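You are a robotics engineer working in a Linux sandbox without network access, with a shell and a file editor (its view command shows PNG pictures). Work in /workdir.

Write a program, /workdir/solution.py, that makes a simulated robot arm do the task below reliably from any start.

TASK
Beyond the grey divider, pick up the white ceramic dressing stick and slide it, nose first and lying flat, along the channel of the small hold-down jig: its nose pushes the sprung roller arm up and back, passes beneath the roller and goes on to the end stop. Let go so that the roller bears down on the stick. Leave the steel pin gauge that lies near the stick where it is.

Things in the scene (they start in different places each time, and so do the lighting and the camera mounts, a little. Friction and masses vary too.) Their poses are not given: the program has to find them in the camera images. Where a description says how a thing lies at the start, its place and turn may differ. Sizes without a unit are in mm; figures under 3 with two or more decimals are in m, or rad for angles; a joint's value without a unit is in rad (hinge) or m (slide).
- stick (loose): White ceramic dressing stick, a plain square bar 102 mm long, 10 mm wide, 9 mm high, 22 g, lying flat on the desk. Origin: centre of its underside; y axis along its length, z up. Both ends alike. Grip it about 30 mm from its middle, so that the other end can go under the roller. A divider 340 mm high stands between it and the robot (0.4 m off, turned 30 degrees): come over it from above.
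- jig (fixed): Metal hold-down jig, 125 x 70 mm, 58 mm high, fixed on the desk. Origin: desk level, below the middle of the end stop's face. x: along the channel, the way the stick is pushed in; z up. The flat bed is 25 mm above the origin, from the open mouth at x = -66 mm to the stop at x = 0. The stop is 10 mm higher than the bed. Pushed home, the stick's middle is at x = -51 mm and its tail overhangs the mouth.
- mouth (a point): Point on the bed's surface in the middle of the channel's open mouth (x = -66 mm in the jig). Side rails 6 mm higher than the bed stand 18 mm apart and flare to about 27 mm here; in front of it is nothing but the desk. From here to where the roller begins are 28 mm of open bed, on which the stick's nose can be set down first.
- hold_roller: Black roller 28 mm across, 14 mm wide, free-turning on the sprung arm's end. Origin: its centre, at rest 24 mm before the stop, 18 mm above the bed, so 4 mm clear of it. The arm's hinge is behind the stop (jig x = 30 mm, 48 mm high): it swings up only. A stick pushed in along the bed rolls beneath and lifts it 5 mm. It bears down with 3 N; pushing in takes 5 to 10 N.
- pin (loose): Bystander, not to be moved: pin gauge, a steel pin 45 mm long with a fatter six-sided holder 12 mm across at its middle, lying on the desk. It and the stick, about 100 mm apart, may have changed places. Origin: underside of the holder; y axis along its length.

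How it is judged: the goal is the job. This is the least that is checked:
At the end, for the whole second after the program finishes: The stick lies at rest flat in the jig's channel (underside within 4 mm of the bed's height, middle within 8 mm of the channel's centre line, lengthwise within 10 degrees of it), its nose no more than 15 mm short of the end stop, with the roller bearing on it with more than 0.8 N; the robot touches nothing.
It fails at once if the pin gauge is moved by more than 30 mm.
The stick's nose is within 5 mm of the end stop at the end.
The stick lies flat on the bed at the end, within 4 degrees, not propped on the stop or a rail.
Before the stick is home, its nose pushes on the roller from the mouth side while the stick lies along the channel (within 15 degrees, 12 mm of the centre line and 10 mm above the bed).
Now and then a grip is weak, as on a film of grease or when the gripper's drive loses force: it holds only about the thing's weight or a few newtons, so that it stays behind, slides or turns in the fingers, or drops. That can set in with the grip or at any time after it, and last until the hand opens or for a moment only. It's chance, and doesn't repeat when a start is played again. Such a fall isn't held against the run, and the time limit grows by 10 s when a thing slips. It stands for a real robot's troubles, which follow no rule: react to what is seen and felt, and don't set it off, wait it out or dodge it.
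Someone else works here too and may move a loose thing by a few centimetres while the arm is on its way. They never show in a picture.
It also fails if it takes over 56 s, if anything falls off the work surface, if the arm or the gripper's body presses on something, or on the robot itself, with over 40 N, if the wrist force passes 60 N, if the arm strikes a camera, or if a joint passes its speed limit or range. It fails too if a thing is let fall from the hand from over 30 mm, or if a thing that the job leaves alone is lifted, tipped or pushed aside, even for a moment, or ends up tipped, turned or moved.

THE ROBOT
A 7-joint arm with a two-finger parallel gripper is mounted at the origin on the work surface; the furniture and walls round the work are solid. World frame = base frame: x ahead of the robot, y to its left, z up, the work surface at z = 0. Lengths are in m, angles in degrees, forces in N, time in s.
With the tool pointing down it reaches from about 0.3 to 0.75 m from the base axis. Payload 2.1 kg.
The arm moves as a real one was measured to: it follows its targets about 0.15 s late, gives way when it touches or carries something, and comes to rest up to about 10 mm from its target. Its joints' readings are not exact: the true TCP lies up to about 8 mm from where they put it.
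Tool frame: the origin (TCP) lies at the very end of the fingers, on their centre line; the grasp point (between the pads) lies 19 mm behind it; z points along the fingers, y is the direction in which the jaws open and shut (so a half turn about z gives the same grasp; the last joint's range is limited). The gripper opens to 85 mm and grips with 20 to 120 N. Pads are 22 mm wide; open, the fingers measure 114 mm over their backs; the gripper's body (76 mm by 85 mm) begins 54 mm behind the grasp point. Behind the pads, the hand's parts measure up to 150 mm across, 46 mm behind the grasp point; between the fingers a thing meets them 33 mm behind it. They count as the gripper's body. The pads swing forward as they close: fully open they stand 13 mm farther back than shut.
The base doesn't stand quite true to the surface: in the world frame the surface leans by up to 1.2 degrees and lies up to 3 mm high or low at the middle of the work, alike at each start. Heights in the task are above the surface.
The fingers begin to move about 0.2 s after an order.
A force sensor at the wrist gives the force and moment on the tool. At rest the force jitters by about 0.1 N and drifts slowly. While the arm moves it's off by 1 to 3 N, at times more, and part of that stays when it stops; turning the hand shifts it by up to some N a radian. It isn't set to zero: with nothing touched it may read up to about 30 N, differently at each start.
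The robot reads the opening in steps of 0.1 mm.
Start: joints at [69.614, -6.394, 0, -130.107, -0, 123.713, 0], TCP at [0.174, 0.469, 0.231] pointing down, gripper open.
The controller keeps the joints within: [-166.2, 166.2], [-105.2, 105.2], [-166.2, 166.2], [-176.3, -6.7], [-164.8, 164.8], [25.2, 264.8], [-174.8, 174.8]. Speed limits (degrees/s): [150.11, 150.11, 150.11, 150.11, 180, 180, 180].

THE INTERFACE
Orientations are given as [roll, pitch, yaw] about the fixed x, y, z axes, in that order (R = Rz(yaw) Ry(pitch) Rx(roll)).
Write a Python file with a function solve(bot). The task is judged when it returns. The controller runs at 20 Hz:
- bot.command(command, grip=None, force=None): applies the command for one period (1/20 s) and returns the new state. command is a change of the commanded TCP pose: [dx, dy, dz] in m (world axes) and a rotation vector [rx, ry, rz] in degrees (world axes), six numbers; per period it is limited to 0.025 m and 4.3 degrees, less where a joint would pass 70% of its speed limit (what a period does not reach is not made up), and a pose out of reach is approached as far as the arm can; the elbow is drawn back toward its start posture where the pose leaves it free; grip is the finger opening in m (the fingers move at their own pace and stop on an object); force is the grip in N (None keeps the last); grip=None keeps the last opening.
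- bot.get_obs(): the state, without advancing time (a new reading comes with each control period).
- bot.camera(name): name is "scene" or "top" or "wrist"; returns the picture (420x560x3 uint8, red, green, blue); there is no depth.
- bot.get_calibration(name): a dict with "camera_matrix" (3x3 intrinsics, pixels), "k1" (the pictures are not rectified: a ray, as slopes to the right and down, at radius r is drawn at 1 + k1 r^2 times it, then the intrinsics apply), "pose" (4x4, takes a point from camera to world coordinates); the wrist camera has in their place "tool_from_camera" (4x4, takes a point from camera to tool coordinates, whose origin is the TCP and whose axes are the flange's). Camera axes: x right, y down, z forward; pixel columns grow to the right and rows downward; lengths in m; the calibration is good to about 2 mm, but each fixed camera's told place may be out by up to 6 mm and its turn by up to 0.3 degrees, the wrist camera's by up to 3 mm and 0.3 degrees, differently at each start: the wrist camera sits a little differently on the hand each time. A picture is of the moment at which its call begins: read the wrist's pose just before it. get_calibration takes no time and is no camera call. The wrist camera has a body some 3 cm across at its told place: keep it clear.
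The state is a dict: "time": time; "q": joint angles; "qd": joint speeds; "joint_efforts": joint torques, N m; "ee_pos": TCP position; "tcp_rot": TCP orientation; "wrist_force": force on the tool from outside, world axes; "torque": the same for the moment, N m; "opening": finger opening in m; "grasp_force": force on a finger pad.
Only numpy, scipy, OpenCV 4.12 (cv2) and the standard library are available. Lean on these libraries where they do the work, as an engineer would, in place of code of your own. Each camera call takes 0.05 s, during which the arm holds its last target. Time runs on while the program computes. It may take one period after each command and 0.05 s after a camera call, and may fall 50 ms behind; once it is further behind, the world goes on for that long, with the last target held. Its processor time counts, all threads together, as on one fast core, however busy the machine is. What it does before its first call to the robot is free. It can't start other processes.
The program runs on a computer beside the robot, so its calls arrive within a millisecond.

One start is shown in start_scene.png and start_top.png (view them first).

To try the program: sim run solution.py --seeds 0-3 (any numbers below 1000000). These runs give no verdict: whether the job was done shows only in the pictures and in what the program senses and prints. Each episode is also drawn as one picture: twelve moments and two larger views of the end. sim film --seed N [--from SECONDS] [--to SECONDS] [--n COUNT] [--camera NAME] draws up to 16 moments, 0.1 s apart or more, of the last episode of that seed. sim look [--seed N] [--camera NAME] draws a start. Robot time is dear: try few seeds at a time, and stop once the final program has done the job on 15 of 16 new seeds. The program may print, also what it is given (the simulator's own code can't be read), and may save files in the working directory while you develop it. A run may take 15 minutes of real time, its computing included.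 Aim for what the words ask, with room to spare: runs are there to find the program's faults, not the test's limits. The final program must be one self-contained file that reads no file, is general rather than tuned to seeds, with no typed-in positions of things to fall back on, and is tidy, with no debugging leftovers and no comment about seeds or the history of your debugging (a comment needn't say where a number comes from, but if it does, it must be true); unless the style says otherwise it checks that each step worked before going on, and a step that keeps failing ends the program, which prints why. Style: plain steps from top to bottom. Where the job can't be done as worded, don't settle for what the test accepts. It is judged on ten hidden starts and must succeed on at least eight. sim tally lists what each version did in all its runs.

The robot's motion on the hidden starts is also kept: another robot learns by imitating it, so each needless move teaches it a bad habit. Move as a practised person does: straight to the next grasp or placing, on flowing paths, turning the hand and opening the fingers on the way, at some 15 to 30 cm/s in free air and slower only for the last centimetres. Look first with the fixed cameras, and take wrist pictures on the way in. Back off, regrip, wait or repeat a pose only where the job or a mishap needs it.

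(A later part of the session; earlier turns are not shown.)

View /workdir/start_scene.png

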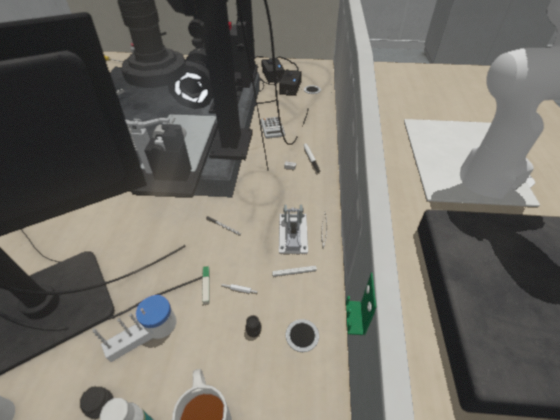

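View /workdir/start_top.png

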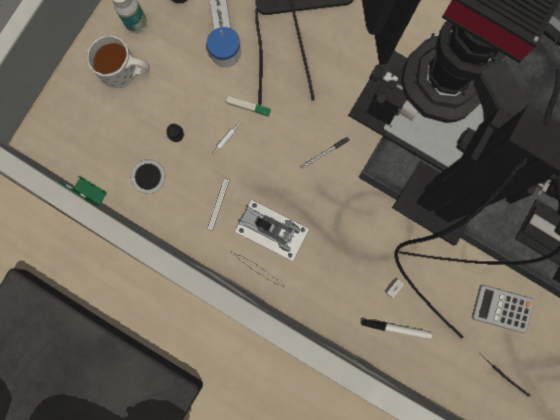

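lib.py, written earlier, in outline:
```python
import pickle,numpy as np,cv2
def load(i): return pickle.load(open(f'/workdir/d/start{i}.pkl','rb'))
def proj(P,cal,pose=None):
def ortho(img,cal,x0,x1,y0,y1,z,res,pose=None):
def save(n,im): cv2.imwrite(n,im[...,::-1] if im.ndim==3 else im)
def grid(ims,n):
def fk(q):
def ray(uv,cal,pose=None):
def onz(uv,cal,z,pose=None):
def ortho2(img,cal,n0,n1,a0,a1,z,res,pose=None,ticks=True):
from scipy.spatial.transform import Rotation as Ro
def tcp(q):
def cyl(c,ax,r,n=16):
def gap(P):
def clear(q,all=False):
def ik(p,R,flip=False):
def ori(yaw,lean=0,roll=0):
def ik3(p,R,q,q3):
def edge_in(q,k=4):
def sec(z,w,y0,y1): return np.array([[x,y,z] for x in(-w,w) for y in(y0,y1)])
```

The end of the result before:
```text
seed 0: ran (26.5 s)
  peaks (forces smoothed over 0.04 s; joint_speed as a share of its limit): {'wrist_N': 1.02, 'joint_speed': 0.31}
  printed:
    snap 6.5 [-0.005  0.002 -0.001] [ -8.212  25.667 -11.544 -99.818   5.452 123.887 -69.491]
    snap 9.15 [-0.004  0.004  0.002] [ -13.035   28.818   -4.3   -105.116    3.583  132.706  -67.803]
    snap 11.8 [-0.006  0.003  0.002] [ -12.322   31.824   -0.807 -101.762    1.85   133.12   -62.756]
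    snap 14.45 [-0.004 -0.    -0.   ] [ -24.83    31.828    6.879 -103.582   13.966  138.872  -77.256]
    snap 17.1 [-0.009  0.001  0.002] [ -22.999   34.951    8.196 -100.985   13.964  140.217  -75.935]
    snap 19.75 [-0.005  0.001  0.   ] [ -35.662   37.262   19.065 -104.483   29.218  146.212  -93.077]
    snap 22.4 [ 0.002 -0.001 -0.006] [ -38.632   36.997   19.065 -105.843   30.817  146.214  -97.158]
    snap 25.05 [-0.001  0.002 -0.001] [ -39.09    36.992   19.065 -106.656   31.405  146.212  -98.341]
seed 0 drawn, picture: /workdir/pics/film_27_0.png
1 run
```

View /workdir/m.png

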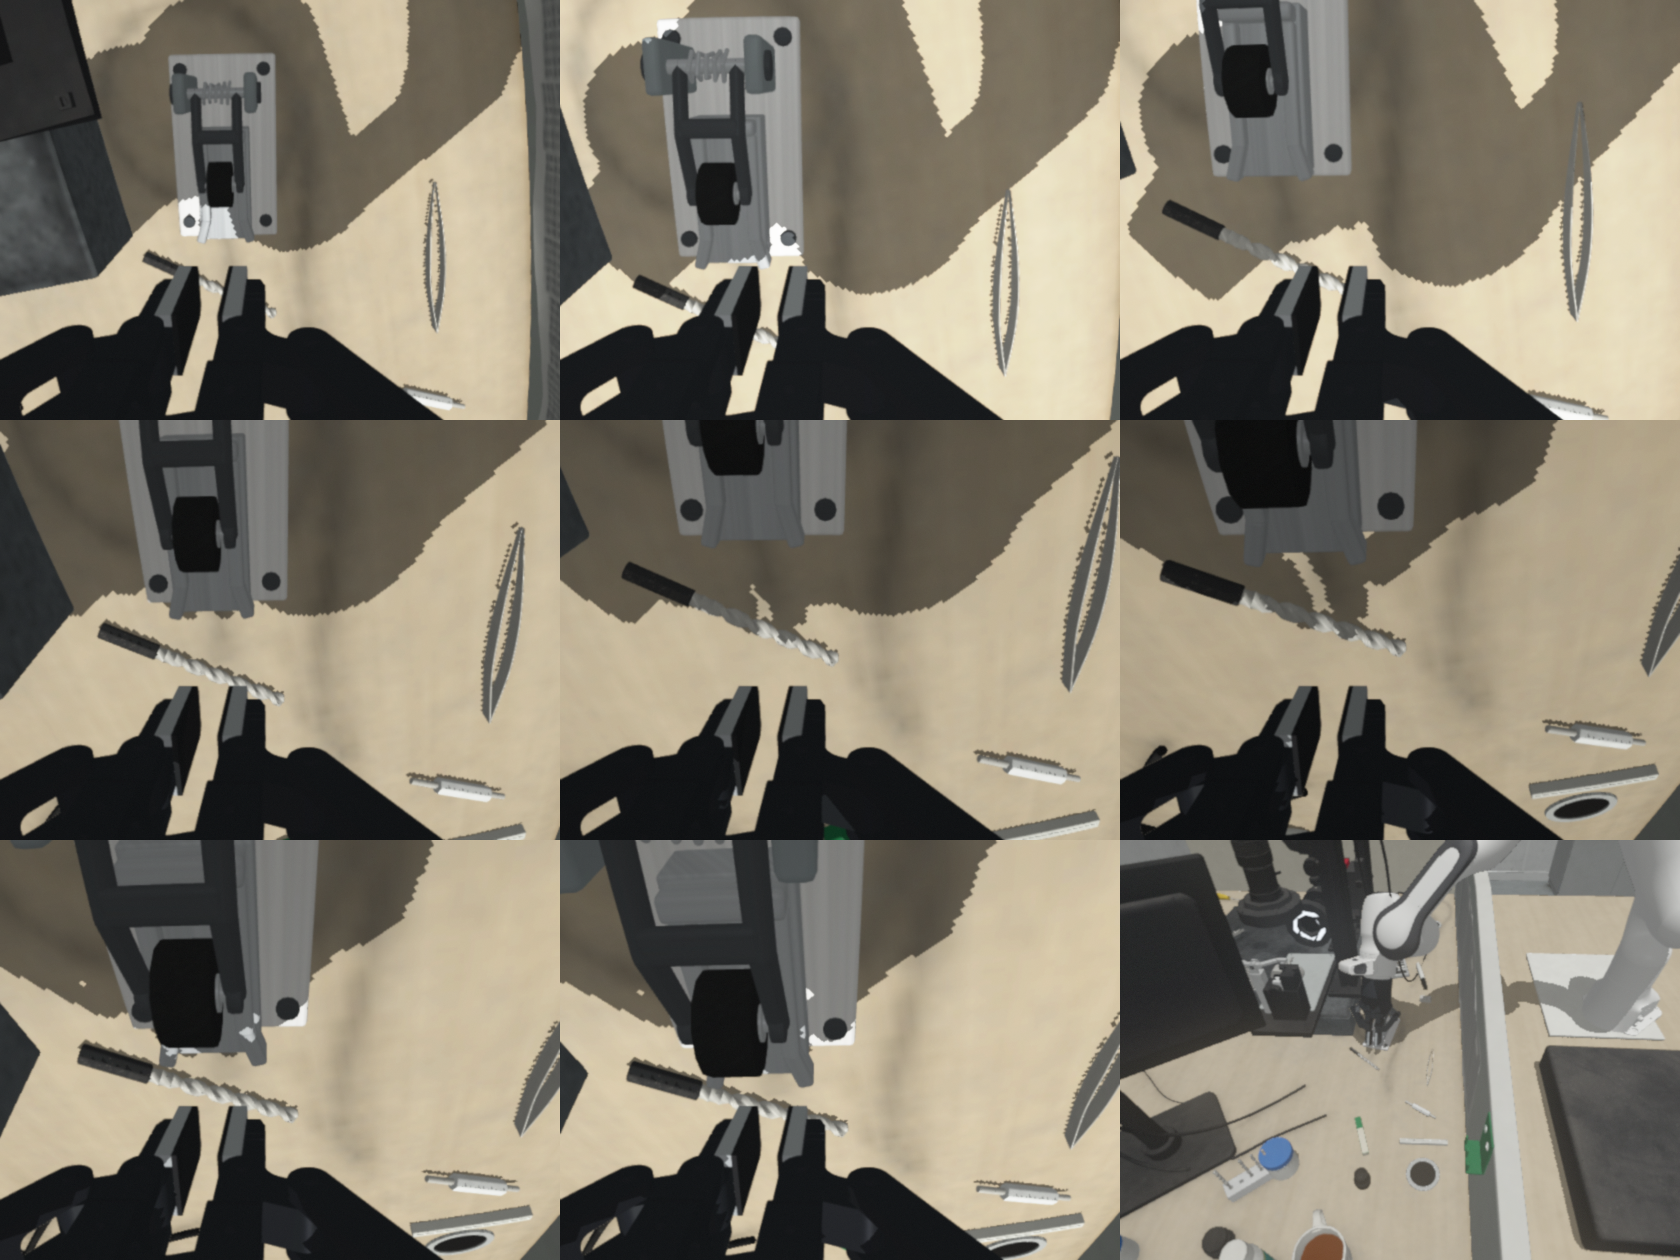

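```bash
cd /workdir; cat > s4.py <<'E'
from lib import *
from scipy.optimize import least_squares
np.set_printoptions(precision=4,suppress=True,linewidth=200)
logs=[pickle.load(open(f'd/{n}.pkl','rb'))[0] for n in('probe','probe2','probe3')]
X=[];Y=[]
for log in logs:
  Q=np.array([l[2]['q'] for l in log]); xs=[];ys=[]
  for i in range(len(Q)-1):
    n=np.linalg.svd(tcp((Q[i]+Q[i+1])/2)[2])[2][-1]; n*=np.sign(n[2]); xs.append(n*(Q0-Q[i])); ys.append(n@(Q[i+1]-Q[i]))
  xs=np.array(xs);ys=np.array(ys)
  for i in range(0,len(ys)-30,10): X.append(xs[i:i+30].mean(0));Y.append(ys[i:i+30].mean())
X=np.array(X);Y=np.array(Y)
for cols in([0,1,2,3,4,5,6],[2],[2,4],[0,2,4,6]):
  k=np.linalg.lstsq(X[:,cols],Y,rcond=None)[0];print(cols,k,np.std(Y-X[:,cols]@k),np.std(Y))
E
python3 s4.py
python3 -c "
from lib import *
log,pics=pickle.load(open('d/probe3.pkl','rb'))
g=lambda im:(255*(im/255.)**.7).astype(np.uint8)
save('m.png',np.hstack([cv2.resize(g(pics[1]['wrist'][:280,70:270]),None,fx=4,fy=4,interpolation=cv2.INTER_CUBIC),cv2.resize(g(pics[3]['wrist'][:280,100:300]),None,fx=4,fy=4,interpolation=cv2.INTER_CUBIC)]))"
```

View /workdir/m.png

```text
[0, 1, 2, 3, 4, 5, 6] [-0.     -0.0154  0.0344 -0.0349  0.0248  0.0245  0.0006] 0.033328477472465534 0.1380254786332171
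[2] [0.0145] 0.07139613081802071 0.1380254786332171
[2, 4] [0.033  0.0233] 0.043801055014173695 0.1380254786332171
[0, 2, 4, 6] [-0.0009  0.031   0.0208 -0.0019] 0.04174505166189681 0.1380254786332171
```

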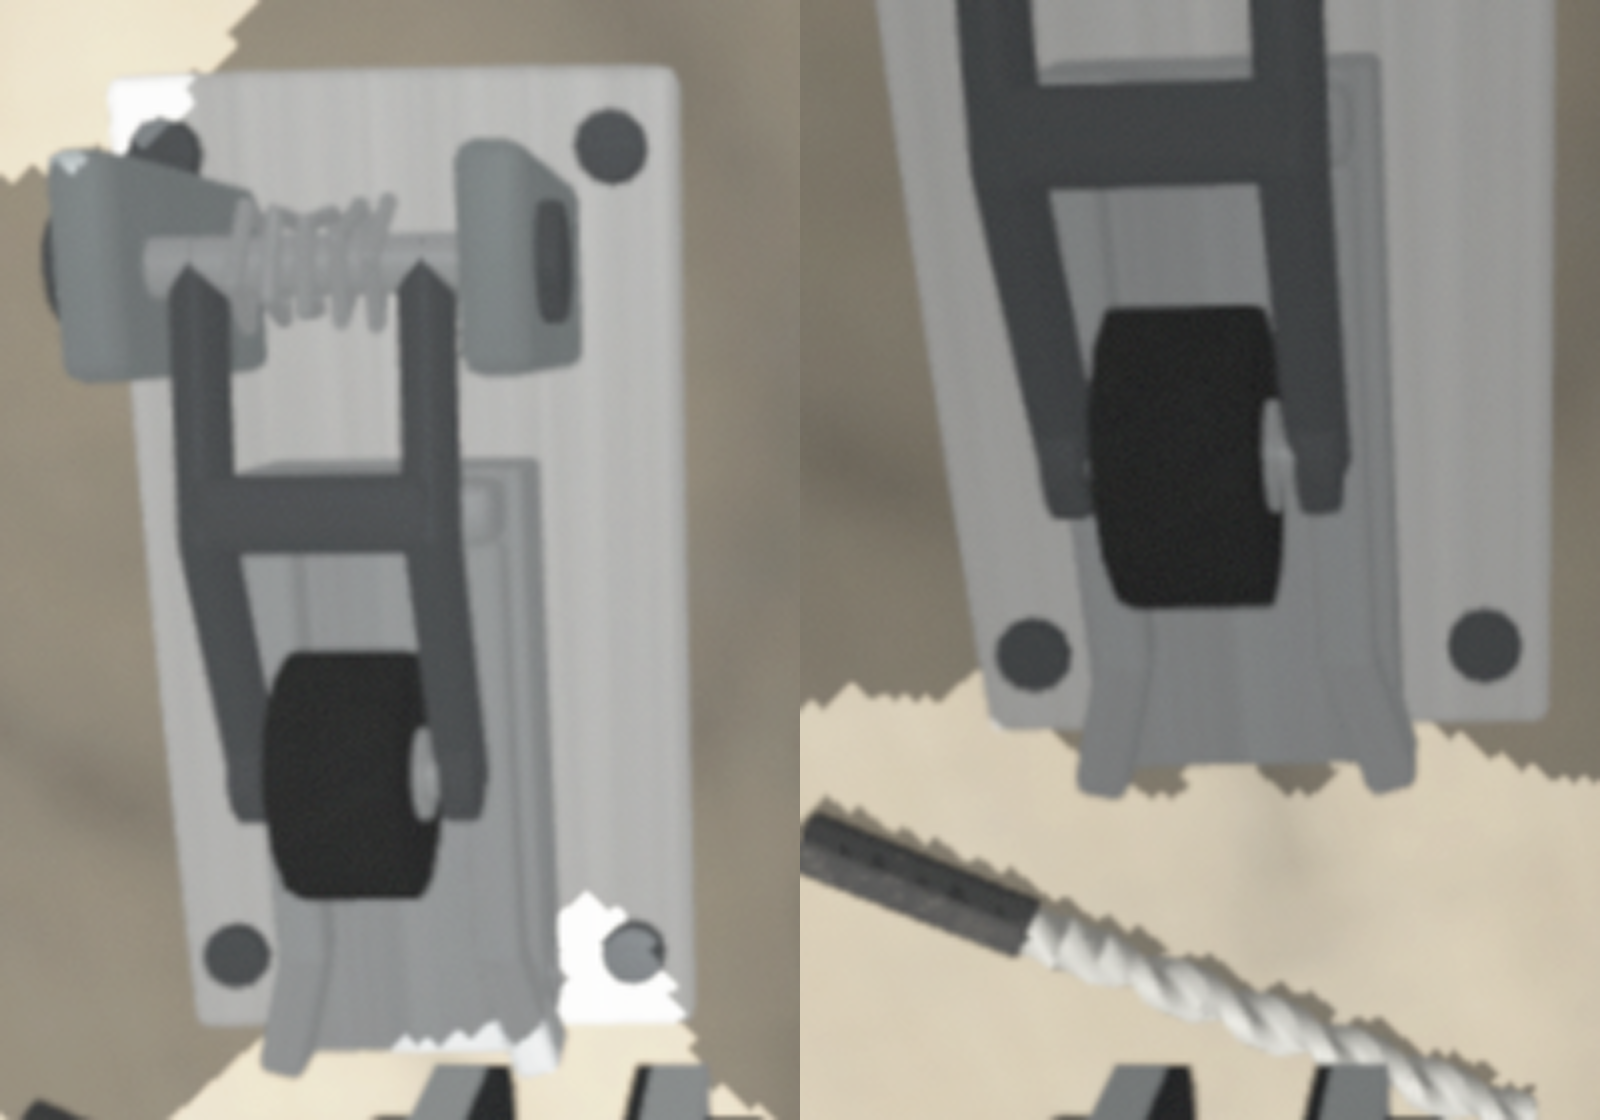

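```bash
cd /workdir; cat > s5.py <<'E'
from lib import *
np.set_printoptions(precision=2,suppress=True,linewidth=200)
logs=[pickle.load(open(f'd/{n}.pkl','rb'))[0] for n in('probe','probe2','probe3')]
def simq(log,w):
    q=Q0.copy();out=[]
    for p,R,o in log:
        for it in range(2):
            pp,RR,J,_=tcp(q); e=np.r_[p-pp,Ro.from_matrix(R@RR.T).as_rotvec()]
            Ji=np.linalg.pinv(J); q=q+np.degrees(Ji@e)
            if it==0: q=q+(np.eye(7)-Ji@J)@(w*(Q0-q))
        out.append(q)
    return np.array(out)
for w in([0,1,1,1,1,1,0],[0,0,1,0,1,0,0],[0,0,1,0,.7,0,0],[0,0,1,0,.5,0,0]):
  for k in(.025,.035,.05):
    r=[]
    for log in logs:
        Q=np.array([l[2]['q'] for l in log]);S=simq(log,k*np.array(w)); r.append(np.sqrt(np.mean((Q[4:,2]-S[:-4,2])**2)))
    print(w,k,np.array(r))
E
python3 s5.py
cat > tri.py <<'E'
from lib import *
from scipy.optimize import least_squares
np.set_printoptions(precision=1,suppress=True,linewidth=200)
log,pics=pickle.load(open('d/probe3.pkl','rb'))
def pose(p):
    T=np.eye(4);T[:3,:3]=Ro.from_euler('xyz',p['obs']['tcp_rot'],degrees=True).as_matrix();T[:3,3]=p['obs']['ee_pos'];return T@p['cal_wrist']['tool_from_camera']
g=lambda k,x,y:(k,((x+.5)/4-.5+70,(y+.5)/4-.5) if k==1 else ((x-800+.5)/4-.5+100,(y+.5)/4-.5))
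F={'FR':[g(1,633,952),g(3,1485,645),(0,(265.5,220)),(2,(213,153)),(4,(265,89.5)),(5,(270.5,85.5)),(6,(287.5,168)),(7,(274.5,188.5))],
 'FL':[g(1,237,955),g(3,1033,654),(0,(189,221.5)),(2,(102.5,154)),(4,(131.5,90)),(5,(109.5,90))],
 'BR':[g(1,611,146),(0,(263,68))],'BL':[g(1,166,152),(0,(179.5,69))],
 'cFR':[g(1,696,1022),g(3,1549,719),(0,(277,235)),(2,(231,174)),(4,(284,114)),(5,(293,109)),(6,(306,185))],
 'cFL':[g(1,198,1026),g(3,990,730),(0,(180.5,237)),(2,(93,176)),(4,(118,115))],
 'cBR':[g(1,680,65),(0,(275.5,53))],'cBL':[g(1,108,77),(0,(168,55))],
 'mouthR':[g(1,515,1047),g(3,1362,762),(4,(225,119)),(5,(224,131))],'mouthL':[g(1,307,1050),g(3,1130,767),(4,(160,120)),(5,(141,132))],
 'roller':[g(1,352,775),g(3,1186,457),(0,(220,184)),(2,(129,81)),(6,(185,153))]}
P={}
for n,v in F.items():
    r=least_squares(lambda X:np.concatenate([proj(X,pics[k]['cal_wrist'],pose(pics[k]))-u for k,u in v]),[.6,-.23,0]);P[n]=r.x;print(n,r.x*1000,np.abs(r.fun).max())
x=(P['cBR']+P['cBL']-P['cFR']-P['cFL']);x[2]=0;x/=np.linalg.norm(x);y=np.cross(Z,x);m=(P['mouthR']+P['mouthL'])/2
for n in P: print(n,(P[n]-m)@np.c_[x,y,Z]*1000+[-66,0,25])
E
python3 tri.py
```

```text
[0, 1, 1, 1, 1, 1, 0] 0.025 [1.79 1.23 1.4 ]
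[0, 1, 1, 1, 1, 1, 0] 0.035 [1.47 1.11 1.25]
[0, 1, 1, 1, 1, 1, 0] 0.05 [3.44 1.82 2.92]
[0, 0, 1, 0, 1, 0, 0] 0.025 [2.49 2.73 3.64]
[0, 0, 1, 0, 1, 0, 0] 0.035 [1.   2.85 3.66]
[0, 0, 1, 0, 1, 0, 0] 0.05 [2.99 3.53 4.66]
[0, 0, 1, 0, 0.7, 0, 0] 0.025 [2.73 1.98 2.32]
[0, 0, 1, 0, 0.7, 0, 0] 0.035 [0.92 1.33 1.24]
[0, 0, 1, 0, 0.7, 0, 0] 0.05 [2.86 1.75 2.66]
[0, 0, 1, 0, 0.5, 0, 0] 0.025 [2.91 3.34 2.52]
[0, 0, 1, 0, 0.5, 0, 0] 0.035 [0.9  2.79 1.  ]
[0, 0, 1, 0, 0.5, 0, 0] 0.05 [2.78 2.83 2.5 ]
FR [ 616.6 -178.9   15.1] 3.024047183325365
FL [ 658.7 -215.2   13.8] 2.6008685111653165
BR [ 548.6 -258.6    4.6] 0.2532044627771768
BL [ 590.1 -295.6    8.9] 0.6315678417123536
cFR [ 618.3 -165.    12.2] 2.7310740728979113
cFL [ 672.8 -212.    11.2] 1.0072539797342586
cBR [ 535.5 -260.3    2.4] 0.004138889347387931
cBL [ 589.4 -307.7    6.9] 0.43687210586796255
mouthR [ 632.5 -183.2   30.5] 1.691284725366188
mouthL [ 653.5 -200.3   28.7] 3.135635081671012
roller [ 614.7 -223.6   48.1] 1.3573271347544278
FR [-58.4 -28.4  10.5]
FL [-58.6  27.2   9.2]
BR [ 46.3 -27.3   0. ]
BL [47.  28.2  4.3]
cFR [-70.  -36.2   7.6]
cFL [-70.3  35.8   6.6]
cBR [ 56.2 -36.1  -2.2]
cBL [56.6 35.7  2.4]
mouthR [-65.6 -13.5  25.9]
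mouthL [-66.4  13.5  24.1]
roller [-23.4  -0.4  43.6]
```

```bash
cd /workdir; cat > s6.py <<'E'
from lib import *
ims=[]
def feat(im):
    L=np.log(im.astype(np.float32)+8); c=L[...,2]-L[...,0]; b=L[...,2]
    f=lambda x,s:np.clip(100+(x-np.median(x))*s,0,255).astype(np.uint8)
    return [im,np.dstack([f(c,400)]*3),np.dstack([f(b,200)]*3)]
for i in(1,6,11,15,23):
    d=load(i); ims+=feat(ortho2(d['top'],d['cal_top'],.43,.76,-.15,.6,.008,.0015,ticks=False))
save('m.png',grid(ims,3))
log,pics=pickle.load(open('d/probe.pkl','rb'));log,p3=pickle.load(open('d/probe3.pkl','rb'))
save('m2.png',grid(feat(pics[-1]['wrist'])+feat(p3[1]['wrist']),3))
E
python3 s6.py
```

View /workdir/m.png

View /workdir/m2.png

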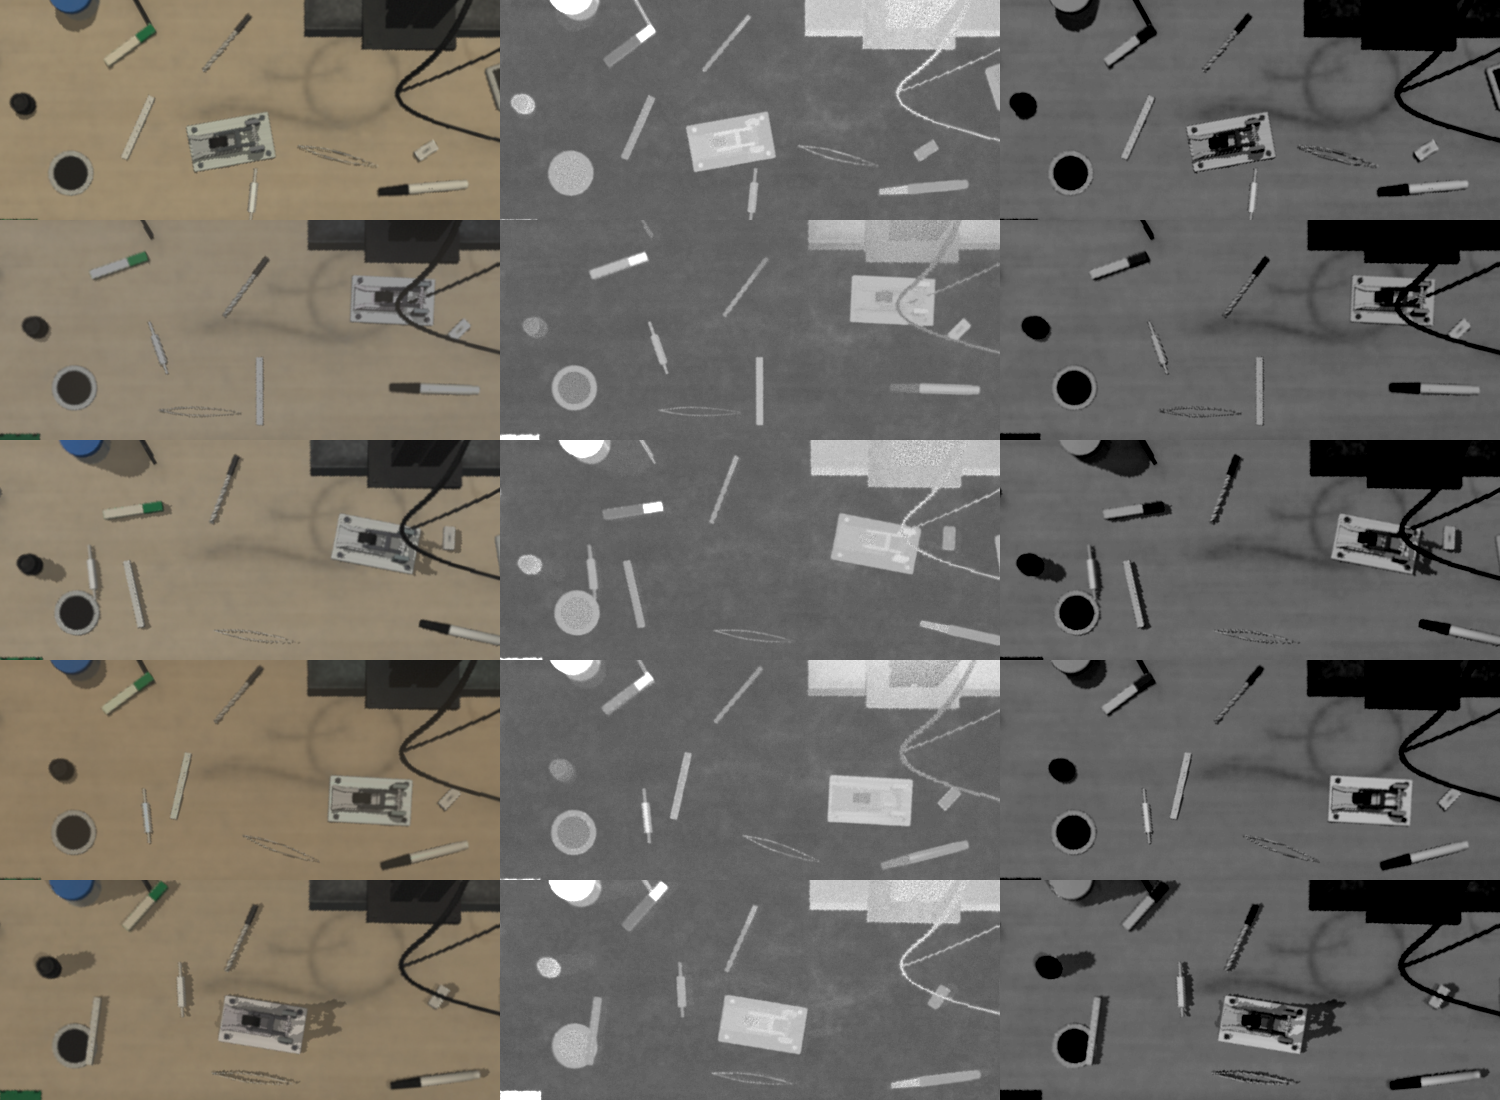

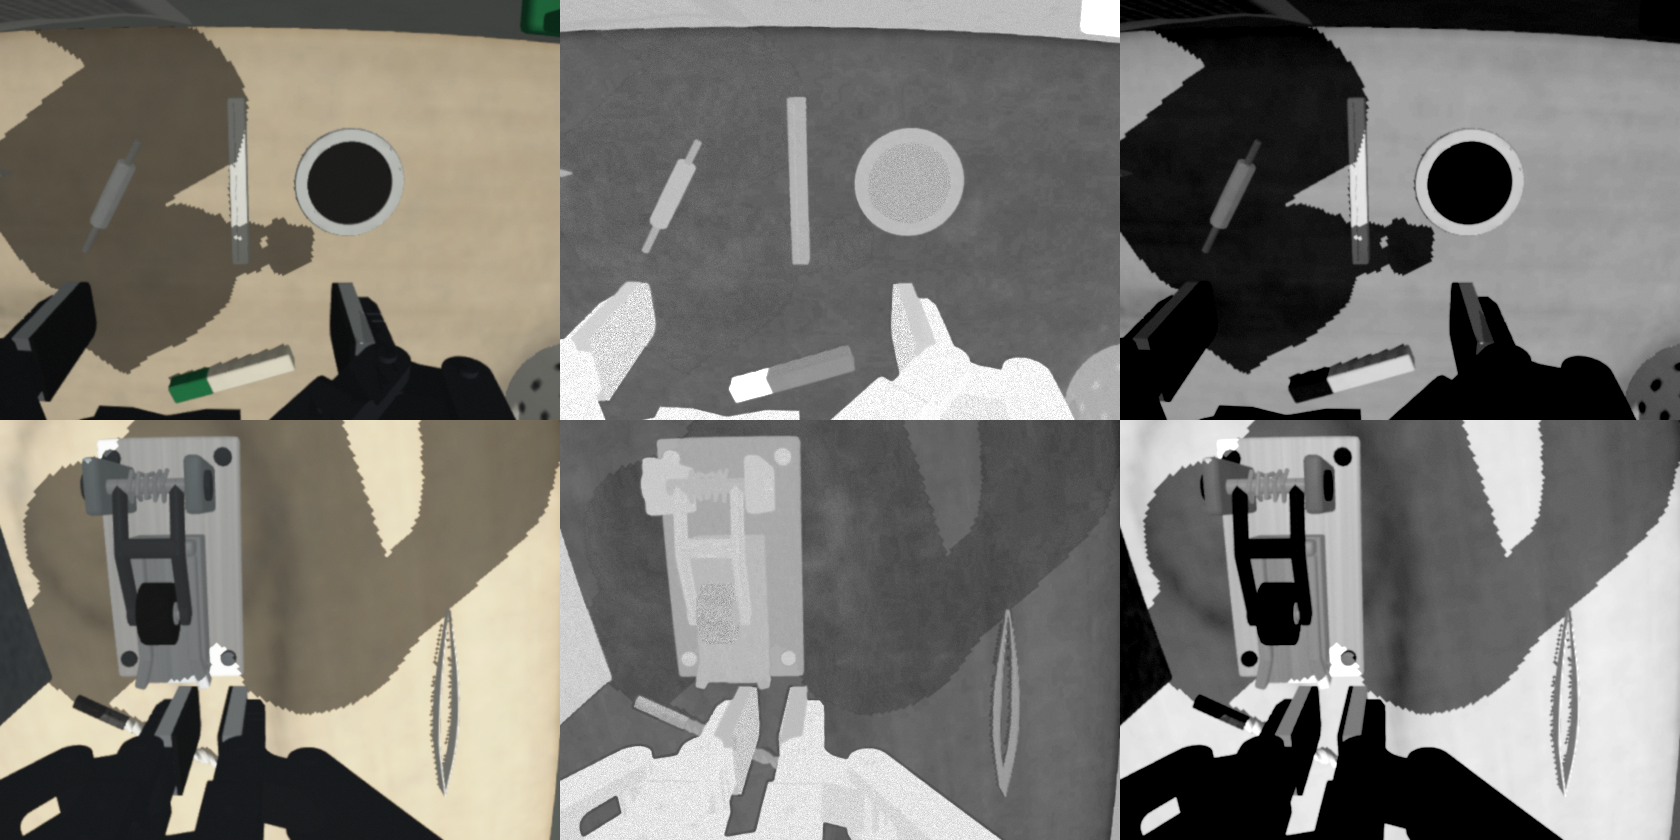

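```bash
cd /workdir; cat > vis.py <<'E'
import cv2
import numpy as np
from scipy.spatial.transform import Rotation

cv2.setNumThreads(1)

UP = np.array([0.0, 0.0, 1.0])
OUT = np.array([np.cos(np.radians(-30)), np.sin(np.radians(-30)), 0.0])  # across the divider
ALONG = np.cross(UP, OUT)

# Shapes as boxes (low corner, high corner). The stick's x axis points to its nose.
STICK = np.array([[[-51, -5, 0], [51, 5, 9]]]) / 1000
JIG = np.array([[[-70, -35, 0], [55, 35, 8]],      # base plate
                [[-66, -13, 8], [-40, 13, 25]]]) / 1000  # bed at the mouth


def frame(xyz=(0, 0, 0), rpy=(0, 0, 0)):
    """Pose matrix from a position and roll, pitch, yaw in degrees."""
    pose = np.eye(4)
    pose[:3, :3] = Rotation.from_euler("xyz", rpy, degrees=True).as_matrix()
    pose[:3, 3] = xyz
    return pose


def carry(pose, points):
    return np.asarray(points) @ pose[:3, :3].T + pose[:3, 3]


def heading(pose):
    return np.degrees(np.arctan2(pose[1, 0], pose[0, 0]))


class View:
    """One picture with its camera. `grey` is 0 on the wooden desk and about 1 on
    colourless things; being a colour ratio, it is blind to shadows."""

    def __init__(self, image, calibration, pose):
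        self.image, self.pose = image, pose
        self.matrix, self.k1 = calibration["camera_matrix"], calibration["k1"]
        log = cv2.LUT(image, np.log(np.arange(256, dtype=np.float32) + 8))
        ratio = log[..., 2] - log[..., 0]
        self.grey = (ratio - np.float32(np.percentile(ratio[::6, ::6], 25))) / 0.2
        self.green = log[..., 1] - np.maximum(log[..., 0], log[..., 2])
        self.light = log[..., 2] - np.float32(np.median(log[::6, ::6, 2][self.grey[::6, ::6] < 0.3]))

    def project(self, points):
        local = (points - self.pose[:3, 3]) @ self.pose[:3, :3]
        slope = np.clip(local[..., :2] / np.maximum(local[..., 2:], 1e-3), -1.1, 1.1)
        slope = slope * (1 + self.k1 * (slope ** 2).sum(-1, keepdims=True))
        return slope * np.diag(self.matrix)[:2] + self.matrix[:2, 2]

    @staticmethod
    def sample(layer, pixels, outside=0.0):
        return cv2.remap(layer, pixels.astype(np.float32), None, cv2.INTER_LINEAR,
                         borderMode=cv2.BORDER_CONSTANT, borderValue=outside)


CELL = 0.002


def ground_plan(view, centre, half_size):
    """Resample the view on a level grid about a pose; returns the grid and two maps:
    things (not desk) and pale things (colourless, neither dark nor green)."""
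    x, y = (np.arange(-round(h / CELL), round(h / CELL) + 1) * CELL for h in half_size)
    grid = carry(centre, np.dstack([*np.meshgrid(x, y), np.zeros((len(y), len(x)))]))
    pixels = view.project(grid)
    things = np.clip(view.sample(view.grey, pixels) * 1.6 - 0.3, 0, 1)
    light, green = view.sample(view.light, pixels), view.sample(view.green, pixels)
    pale = things * np.clip((light + 0.9) / 0.3, 0, 1) * (green < 0.15)
    return grid, things, pale, light


def best_match(maps, turns, score):
    """Slide a score, built from means over rectangles, over the maps at each turn.
    Returns the best score, its cell (row, column) and its turn."""
    rows, cols = maps[0].shape
    best = (-np.inf, None, None)
    for turn in turns:
        c, s = abs(np.cos(np.radians(turn))), abs(np.sin(np.radians(turn)))
        size = int(cols * c + rows * s) + 1, int(cols * s + rows * c) + 1
        warp = cv2.getRotationMatrix2D((cols / 2, rows / 2), float(turn), 1)
        warp[:, 2] += (size[0] - cols) / 2, (size[1] - rows) / 2
        turned = [cv2.copyMakeBorder(cv2.warpAffine(m, warp, size), *[40] * 4, cv2.BORDER_CONSTANT)
                  for m in maps]
        blurred = {}

        def mean(index, x, y, length, width):
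            key = index, length, width
            if key not in blurred:
                blurred[key] = cv2.blur(turned[index], (round(length / 2), round(width / 2)))
            row, col = 40 + round(y / 2), 40 + round(x / 2)
            return blurred[key][row:row + size[1], col:col + size[0]]

        _, value, _, cell = cv2.minMaxLoc(score(mean))
        if value > best[0]:
            col, row = np.rint(cv2.invertAffineTransform(warp) @ (*cell, 1)).astype(int)
            best = value, (np.clip(row, 0, rows - 1), np.clip(col, 0, cols - 1)), turn
    return best


def stick_score(mean):
    """Pale over its whole length and width, with desk beside it and beyond its ends."""
    parts = [mean(1, x, 0, 18, 10) for x in (-40, -20, 0, 20, 40)]
    sides = mean(0, 0, -12, 98, 6) + mean(0, 0, 12, 98, 6)
    ends = mean(0, -60, 0, 10, 6) + mean(0, 60, 0, 10, 6)
    return 0.7 * np.minimum.reduce(parts) + 0.06 * sum(parts) - 0.4 * sides - 0.3 * ends


def jig_score(mean):
    """A filled rectangle with pale margins and desk round it (about the plate's middle)."""
    margins = np.minimum(mean(1, 0, -28, 118, 10), mean(1, 0, 28, 118, 10))
    around = (mean(0, 0, -42, 118, 6) + mean(0, 0, 42, 118, 6)
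              + mean(0, -70, 0, 6, 66) + mean(0, 70, 0, 6, 66))
    return 0.5 * mean(0, 0, 0, 122, 66) + 0.5 * margins - 0.25 * around


def outline(boxes, eye, spacing=0.003):
    """Points on the boxes' silhouettes as seen from `eye`, with edge and outward directions."""
    points, edges, outward = [], [], []
    axes = np.eye(3)
    for low, high in boxes:
        for i, j, k in ((0, 1, 2), (1, 2, 0), (2, 0, 1)):
            steps = np.arange(low[i] + spacing / 2, high[i] - spacing / 4, spacing)
            for sj, pj in ((-1, low[j]), (1, high[j])):
                for sk, pk in ((-1, low[k]), (1, high[k])):
                    if (sj * (eye[j] - pj) > 0) != (sk * (eye[k] - pk) > 0):
                        points.append(steps[:, None] * axes[i] + pj * axes[j] + pk * axes[k])
                        edges.append(np.tile(axes[i], (len(steps), 1)))
                        outward.append(np.tile(sj * axes[j] + sk * axes[k], (len(steps), 1)))
    return np.vstack(points), np.vstack(edges), np.vstack(outward)


def fit_outline(view, boxes, guess, spread, reaches=(0.008, 0.004, 0.002, 0.002)):
    """Move a shape until its silhouette lies on the borders between thing and desk.
    `spread` is how far the guess may be out along (m) and about (degrees) its own axes.
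    Returns the pose and the outline points that found a border there."""
    spread = np.r_[spread[:3], np.radians(spread[3:])]
    change, pose = np.zeros(6), guess
    for reach in reaches:
        eye = carry(np.linalg.inv(pose), view.pose[:3, 3])
        points, edges, outward = outline(boxes, eye)
        pixels = view.project(carry(pose, points))
        slopes = np.stack([(view.project(carry(pose, points + 1e-4 * axis)) - pixels) / 1e-4
                           for axis in np.eye(3)], axis=-1)
        normal = np.einsum("nij,nj->ni", slopes, edges)[:, ::-1] * (1, -1)
        normal /= np.linalg.norm(normal, axis=1, keepdims=True) + 1e-9
        gain = np.einsum("ni,nij->nj", normal, slopes)
        side = np.sign((gain * outward).sum(1, keepdims=True))
        normal, gain = normal * side, gain * side

        span = max(2.0, reach * view.matrix[0, 0] / np.linalg.norm(eye))
        offsets = np.arange(-np.ceil(span) - 2, np.ceil(span) + 2.1, 0.5)
        line = view.sample(view.grey, pixels[:, None] + offsets[:, None] * normal[:, None], np.nan)
        inner, outer = line[:, :-8], line[:, 8:]
        drop = np.minimum(line[:, 2:-6], 1.2) - line[:, 6:-2]
        drop = np.where((inner > 0.55) & (outer < 0.45) & np.isfinite(drop), drop, 0)
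        peak = np.argmax(drop * (1 - 0.5 * (offsets[4:-4] / (span + 1)) ** 2), axis=1)
        near = np.maximum(drop, 0) ** 2 * (abs(np.arange(drop.shape[1]) - peak[:, None]) <= 3)
        found = drop[np.arange(len(peak)), peak] > 0.25
        error = (near @ offsets[4:-4]) / (near.sum(1) + 1e-9)

        rows = np.hstack([gain, np.cross(points, gain)])
        step = np.zeros(6)
        for scale in (span, span / 2, span / 4, span / 6):
            weight = found / (1 + ((error - rows @ step) / max(scale, 0.7)) ** 2) ** 2
            step = np.linalg.solve(rows.T * weight @ rows + np.diag(spread ** -2.0),
                                   rows.T @ (weight * error) - change / spread ** 2)
        change += step
        pose = guess @ frame(change[:3], np.degrees(change[3:]))
    return pose, points[found & (abs(error - rows @ step) < 1.5)]


FLAT = (0.02, 0.02, 0.0001, 0.01, 0.01, 10)


def search_stick(view, centre, half_size, turns=range(0, 180, 5)):
    grid, things, pale, _ = ground_plan(view, centre @ frame((0, 0, 0.005)), half_size)
    score, cell, turn = best_match((things, pale), turns, stick_score)
    guess = frame(grid[cell] - 0.005 * UP, (0, 0, heading(centre) + turn))
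    return score, guess


def search_jig(view, centre, half_size):
    grid, things, pale, light = ground_plan(view, centre @ frame((0, 0, 0.008)), half_size)
    score, cell, turn = best_match((things, pale), range(0, 180, 6), jig_score)
    ends = [frame(grid[cell] - 0.008 * UP, (0, 0, heading(centre) + turn + flip)) @ frame((0.0075, 0, 0))
            for flip in (0, 180)]
    roller = np.array([[(x, y, 0.055) for x in (-0.03, -0.024, -0.018) for y in (-0.004, 0, 0.004)]])
    guess = min(ends, key=lambda pose: view.sample(view.light, view.project(carry(pose, roller))).mean())
    return score, guess
E
cat > t1.py <<'E'
from lib import *
import vis,time
from vis import *
ims=[];res=[]
for i in range(24):
    d=load(i);t=time.process_time()
    v=View(d['top'],d['cal_top'],d['cal_top']['pose'])
    C=frame(OUT*.59+ALONG*.22,(0,0,-30))
    s,g=search_stick(v,C,(.16,.38));t1=time.process_time()
    S,ps=fit_outline(v,STICK,g,FLAT)
    sj,g=search_jig(v,C,(.16,.38));t2=time.process_time()
    J,pj=fit_outline(v,JIG,g,FLAT);t3=time.process_time()
    # runner-up
    gr,th,pa,_=ground_plan(v,C@frame((0,0,.005)),(.16,.38)); pa[np.linalg.norm(gr-S[:3,3],axis=-1)<.02]=0
    s2=best_match((th,pa),range(0,180,5),stick_score)[0]
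    print(i,'stick %.2f (%.2f) n %.3f a %.3f h %.0f pts %d | jig %.2f n %.3f a %.3f h %.0f pts %d'%(s,s2,S[:3,3]@N,S[:3,3]@A,(heading(S)+120)%180-120,len(ps),sj,J[:3,3]@N,J[:3,3]@A,heading(J),len(pj)),'%.2f %.2f %.3f'%(t1-t,t2-t1,t3-t2))
    res.append((S,J))
    im=cv2.resize(d['top'],None,fx=2,fy=2,interpolation=cv2.INTER_CUBIC)
    for P,p in((S,ps),(J,pj),(J,[[-.066,0,.025]])):
        for u in v.project(carry(P,p)): cv2.circle(im,tuple(np.int32(u*2+1)),1 if len(p)>1 else 3,(255,0,0),-1)
    ims.append(im[240:620,260:900])
save('m.png',cv2.resize(grid(ims,4),None,fx=.75,fy=.75,interpolation=cv2.INTER_AREA));pickle.dump(res,open('d/poses.pkl','wb'))
E
OMP_NUM_THREADS=1 python3 t1.py
```

View /workdir/m.png

```text
0 stick 0.93 (0.56) n 0.513 a 0.427 h -29 pts 80 | jig 1.00 n 0.638 a 0.093 h -131 pts 132 0.19 0.12 0.006
1 stick 0.94 (0.54) n 0.569 a 0.394 h -54 pts 80 | jig 1.00 n 0.549 a 0.247 h -110 pts 140 0.15 0.11 0.006
2 stick 0.90 (0.52) n 0.551 a 0.379 h -58 pts 80 | jig 0.99 n 0.532 a 0.084 h -118 pts 132 0.15 0.11 0.006
3 stick 0.97 (0.51) n 0.565 a 0.381 h -59 pts 80 | jig 0.99 n 0.537 a 0.167 h -130 pts 140 0.12 0.11 0.006
4 stick 0.99 (0.53) n 0.641 a 0.281 h -59 pts 80 | jig 0.93 n 0.584 a 0.016 h -125 pts 130 0.13 0.10 0.008
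5 stick 0.91 (0.50) n 0.543 a 0.439 h -27 pts 80 | jig 0.99 n 0.529 a 0.187 h -129 pts 140 0.13 0.12 0.007
6 stick 0.94 (0.71) n 0.504 a 0.212 h -30 pts 80 | jig 0.92 n 0.640 a 0.004 h -123 pts 130 0.13 0.11 0.006
7 stick 0.97 (0.55) n 0.519 a 0.324 h -6 pts 80 | jig 1.00 n 0.650 a 0.073 h -126 pts 132 0.13 0.11 0.006
8 stick 0.93 (0.55) n 0.536 a 0.361 h -38 pts 80 | jig 1.00 n 0.580 a 0.097 h -114 pts 132 0.13 0.10 0.006
9 stick 0.91 (0.50) n 0.514 a 0.274 h -13 pts 80 | jig 1.00 n 0.615 a 0.154 h -114 pts 139 0.11 0.10 0.006
10 stick 0.86 (0.60) n 0.498 a 0.332 h -28 pts 80 | jig 0.99 n 0.596 a 0.204 h -128 pts 140 0.12 0.11 0.006
11 stick 0.88 (0.50) n 0.530 a 0.400 h -17 pts 80 | jig 0.93 n 0.604 a 0.029 h -131 pts 128 0.12 0.10 0.006
12 stick 0.88 (0.53) n 0.558 a 0.342 h -37 pts 80 | jig 1.00 n 0.600 a 0.185 h -128 pts 140 0.12 0.10 0.006
13 stick 0.92 (0.65) n 0.570 a 0.326 h -34 pts 80 | jig 0.99 n 0.623 a 0.166 h -126 pts 140 0.12 0.10 0.006
14 stick 0.95 (0.55) n 0.526 a 0.215 h -45 pts 80 | jig 1.00 n 0.533 a 0.015 h -112 pts 132 0.11 0.09 0.006
15 stick 0.91 (0.58) n 0.572 a 0.330 h -43 pts 80 | jig 0.99 n 0.550 a 0.038 h -123 pts 132 0.11 0.10 0.006
16 stick 0.90 (0.54) n 0.566 a 0.302 h -18 pts 80 | jig 0.99 n 0.598 a 0.163 h -123 pts 140 0.11 0.09 0.007
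17 stick 0.97 (0.73) n 0.620 a 0.257 h -41 pts 80 | jig 0.99 n 0.649 a 0.108 h -131 pts 143 0.12 0.10 0.006
18 stick 0.92 (0.53) n 0.499 a 0.201 h -40 pts 80 | jig 0.93 n 0.570 a 0.017 h -130 pts 128 0.12 0.10 0.006
19 stick 0.94 (0.58) n 0.604 a 0.234 h -5 pts 80 | jig 0.99 n 0.509 a 0.051 h -119 pts 132 0.11 0.10 0.007
20 stick 0.94 (0.59) n 0.606 a 0.307 h -70 pts 80 | jig 0.99 n 0.618 a 0.132 h -130 pts 142 0.12 0.10 0.006
21 stick 0.93 (0.53) n 0.494 a 0.391 h -5 pts 80 | jig 0.98 n 0.598 a 0.073 h -130 pts 130 0.11 0.11 0.006
22 stick 0.95 (0.43) n 0.496 a 0.210 h -24 pts 80 | jig 0.99 n 0.618 a 0.115 h -117 pts 132 0.13 0.11 0.006
23 stick 0.71 (0.58) n 0.534 a 0.461 h -37 pts 62 | jig 0.99 n 0.543 a 0.199 h -129 pts 140 0.11 0.11 0.006
```

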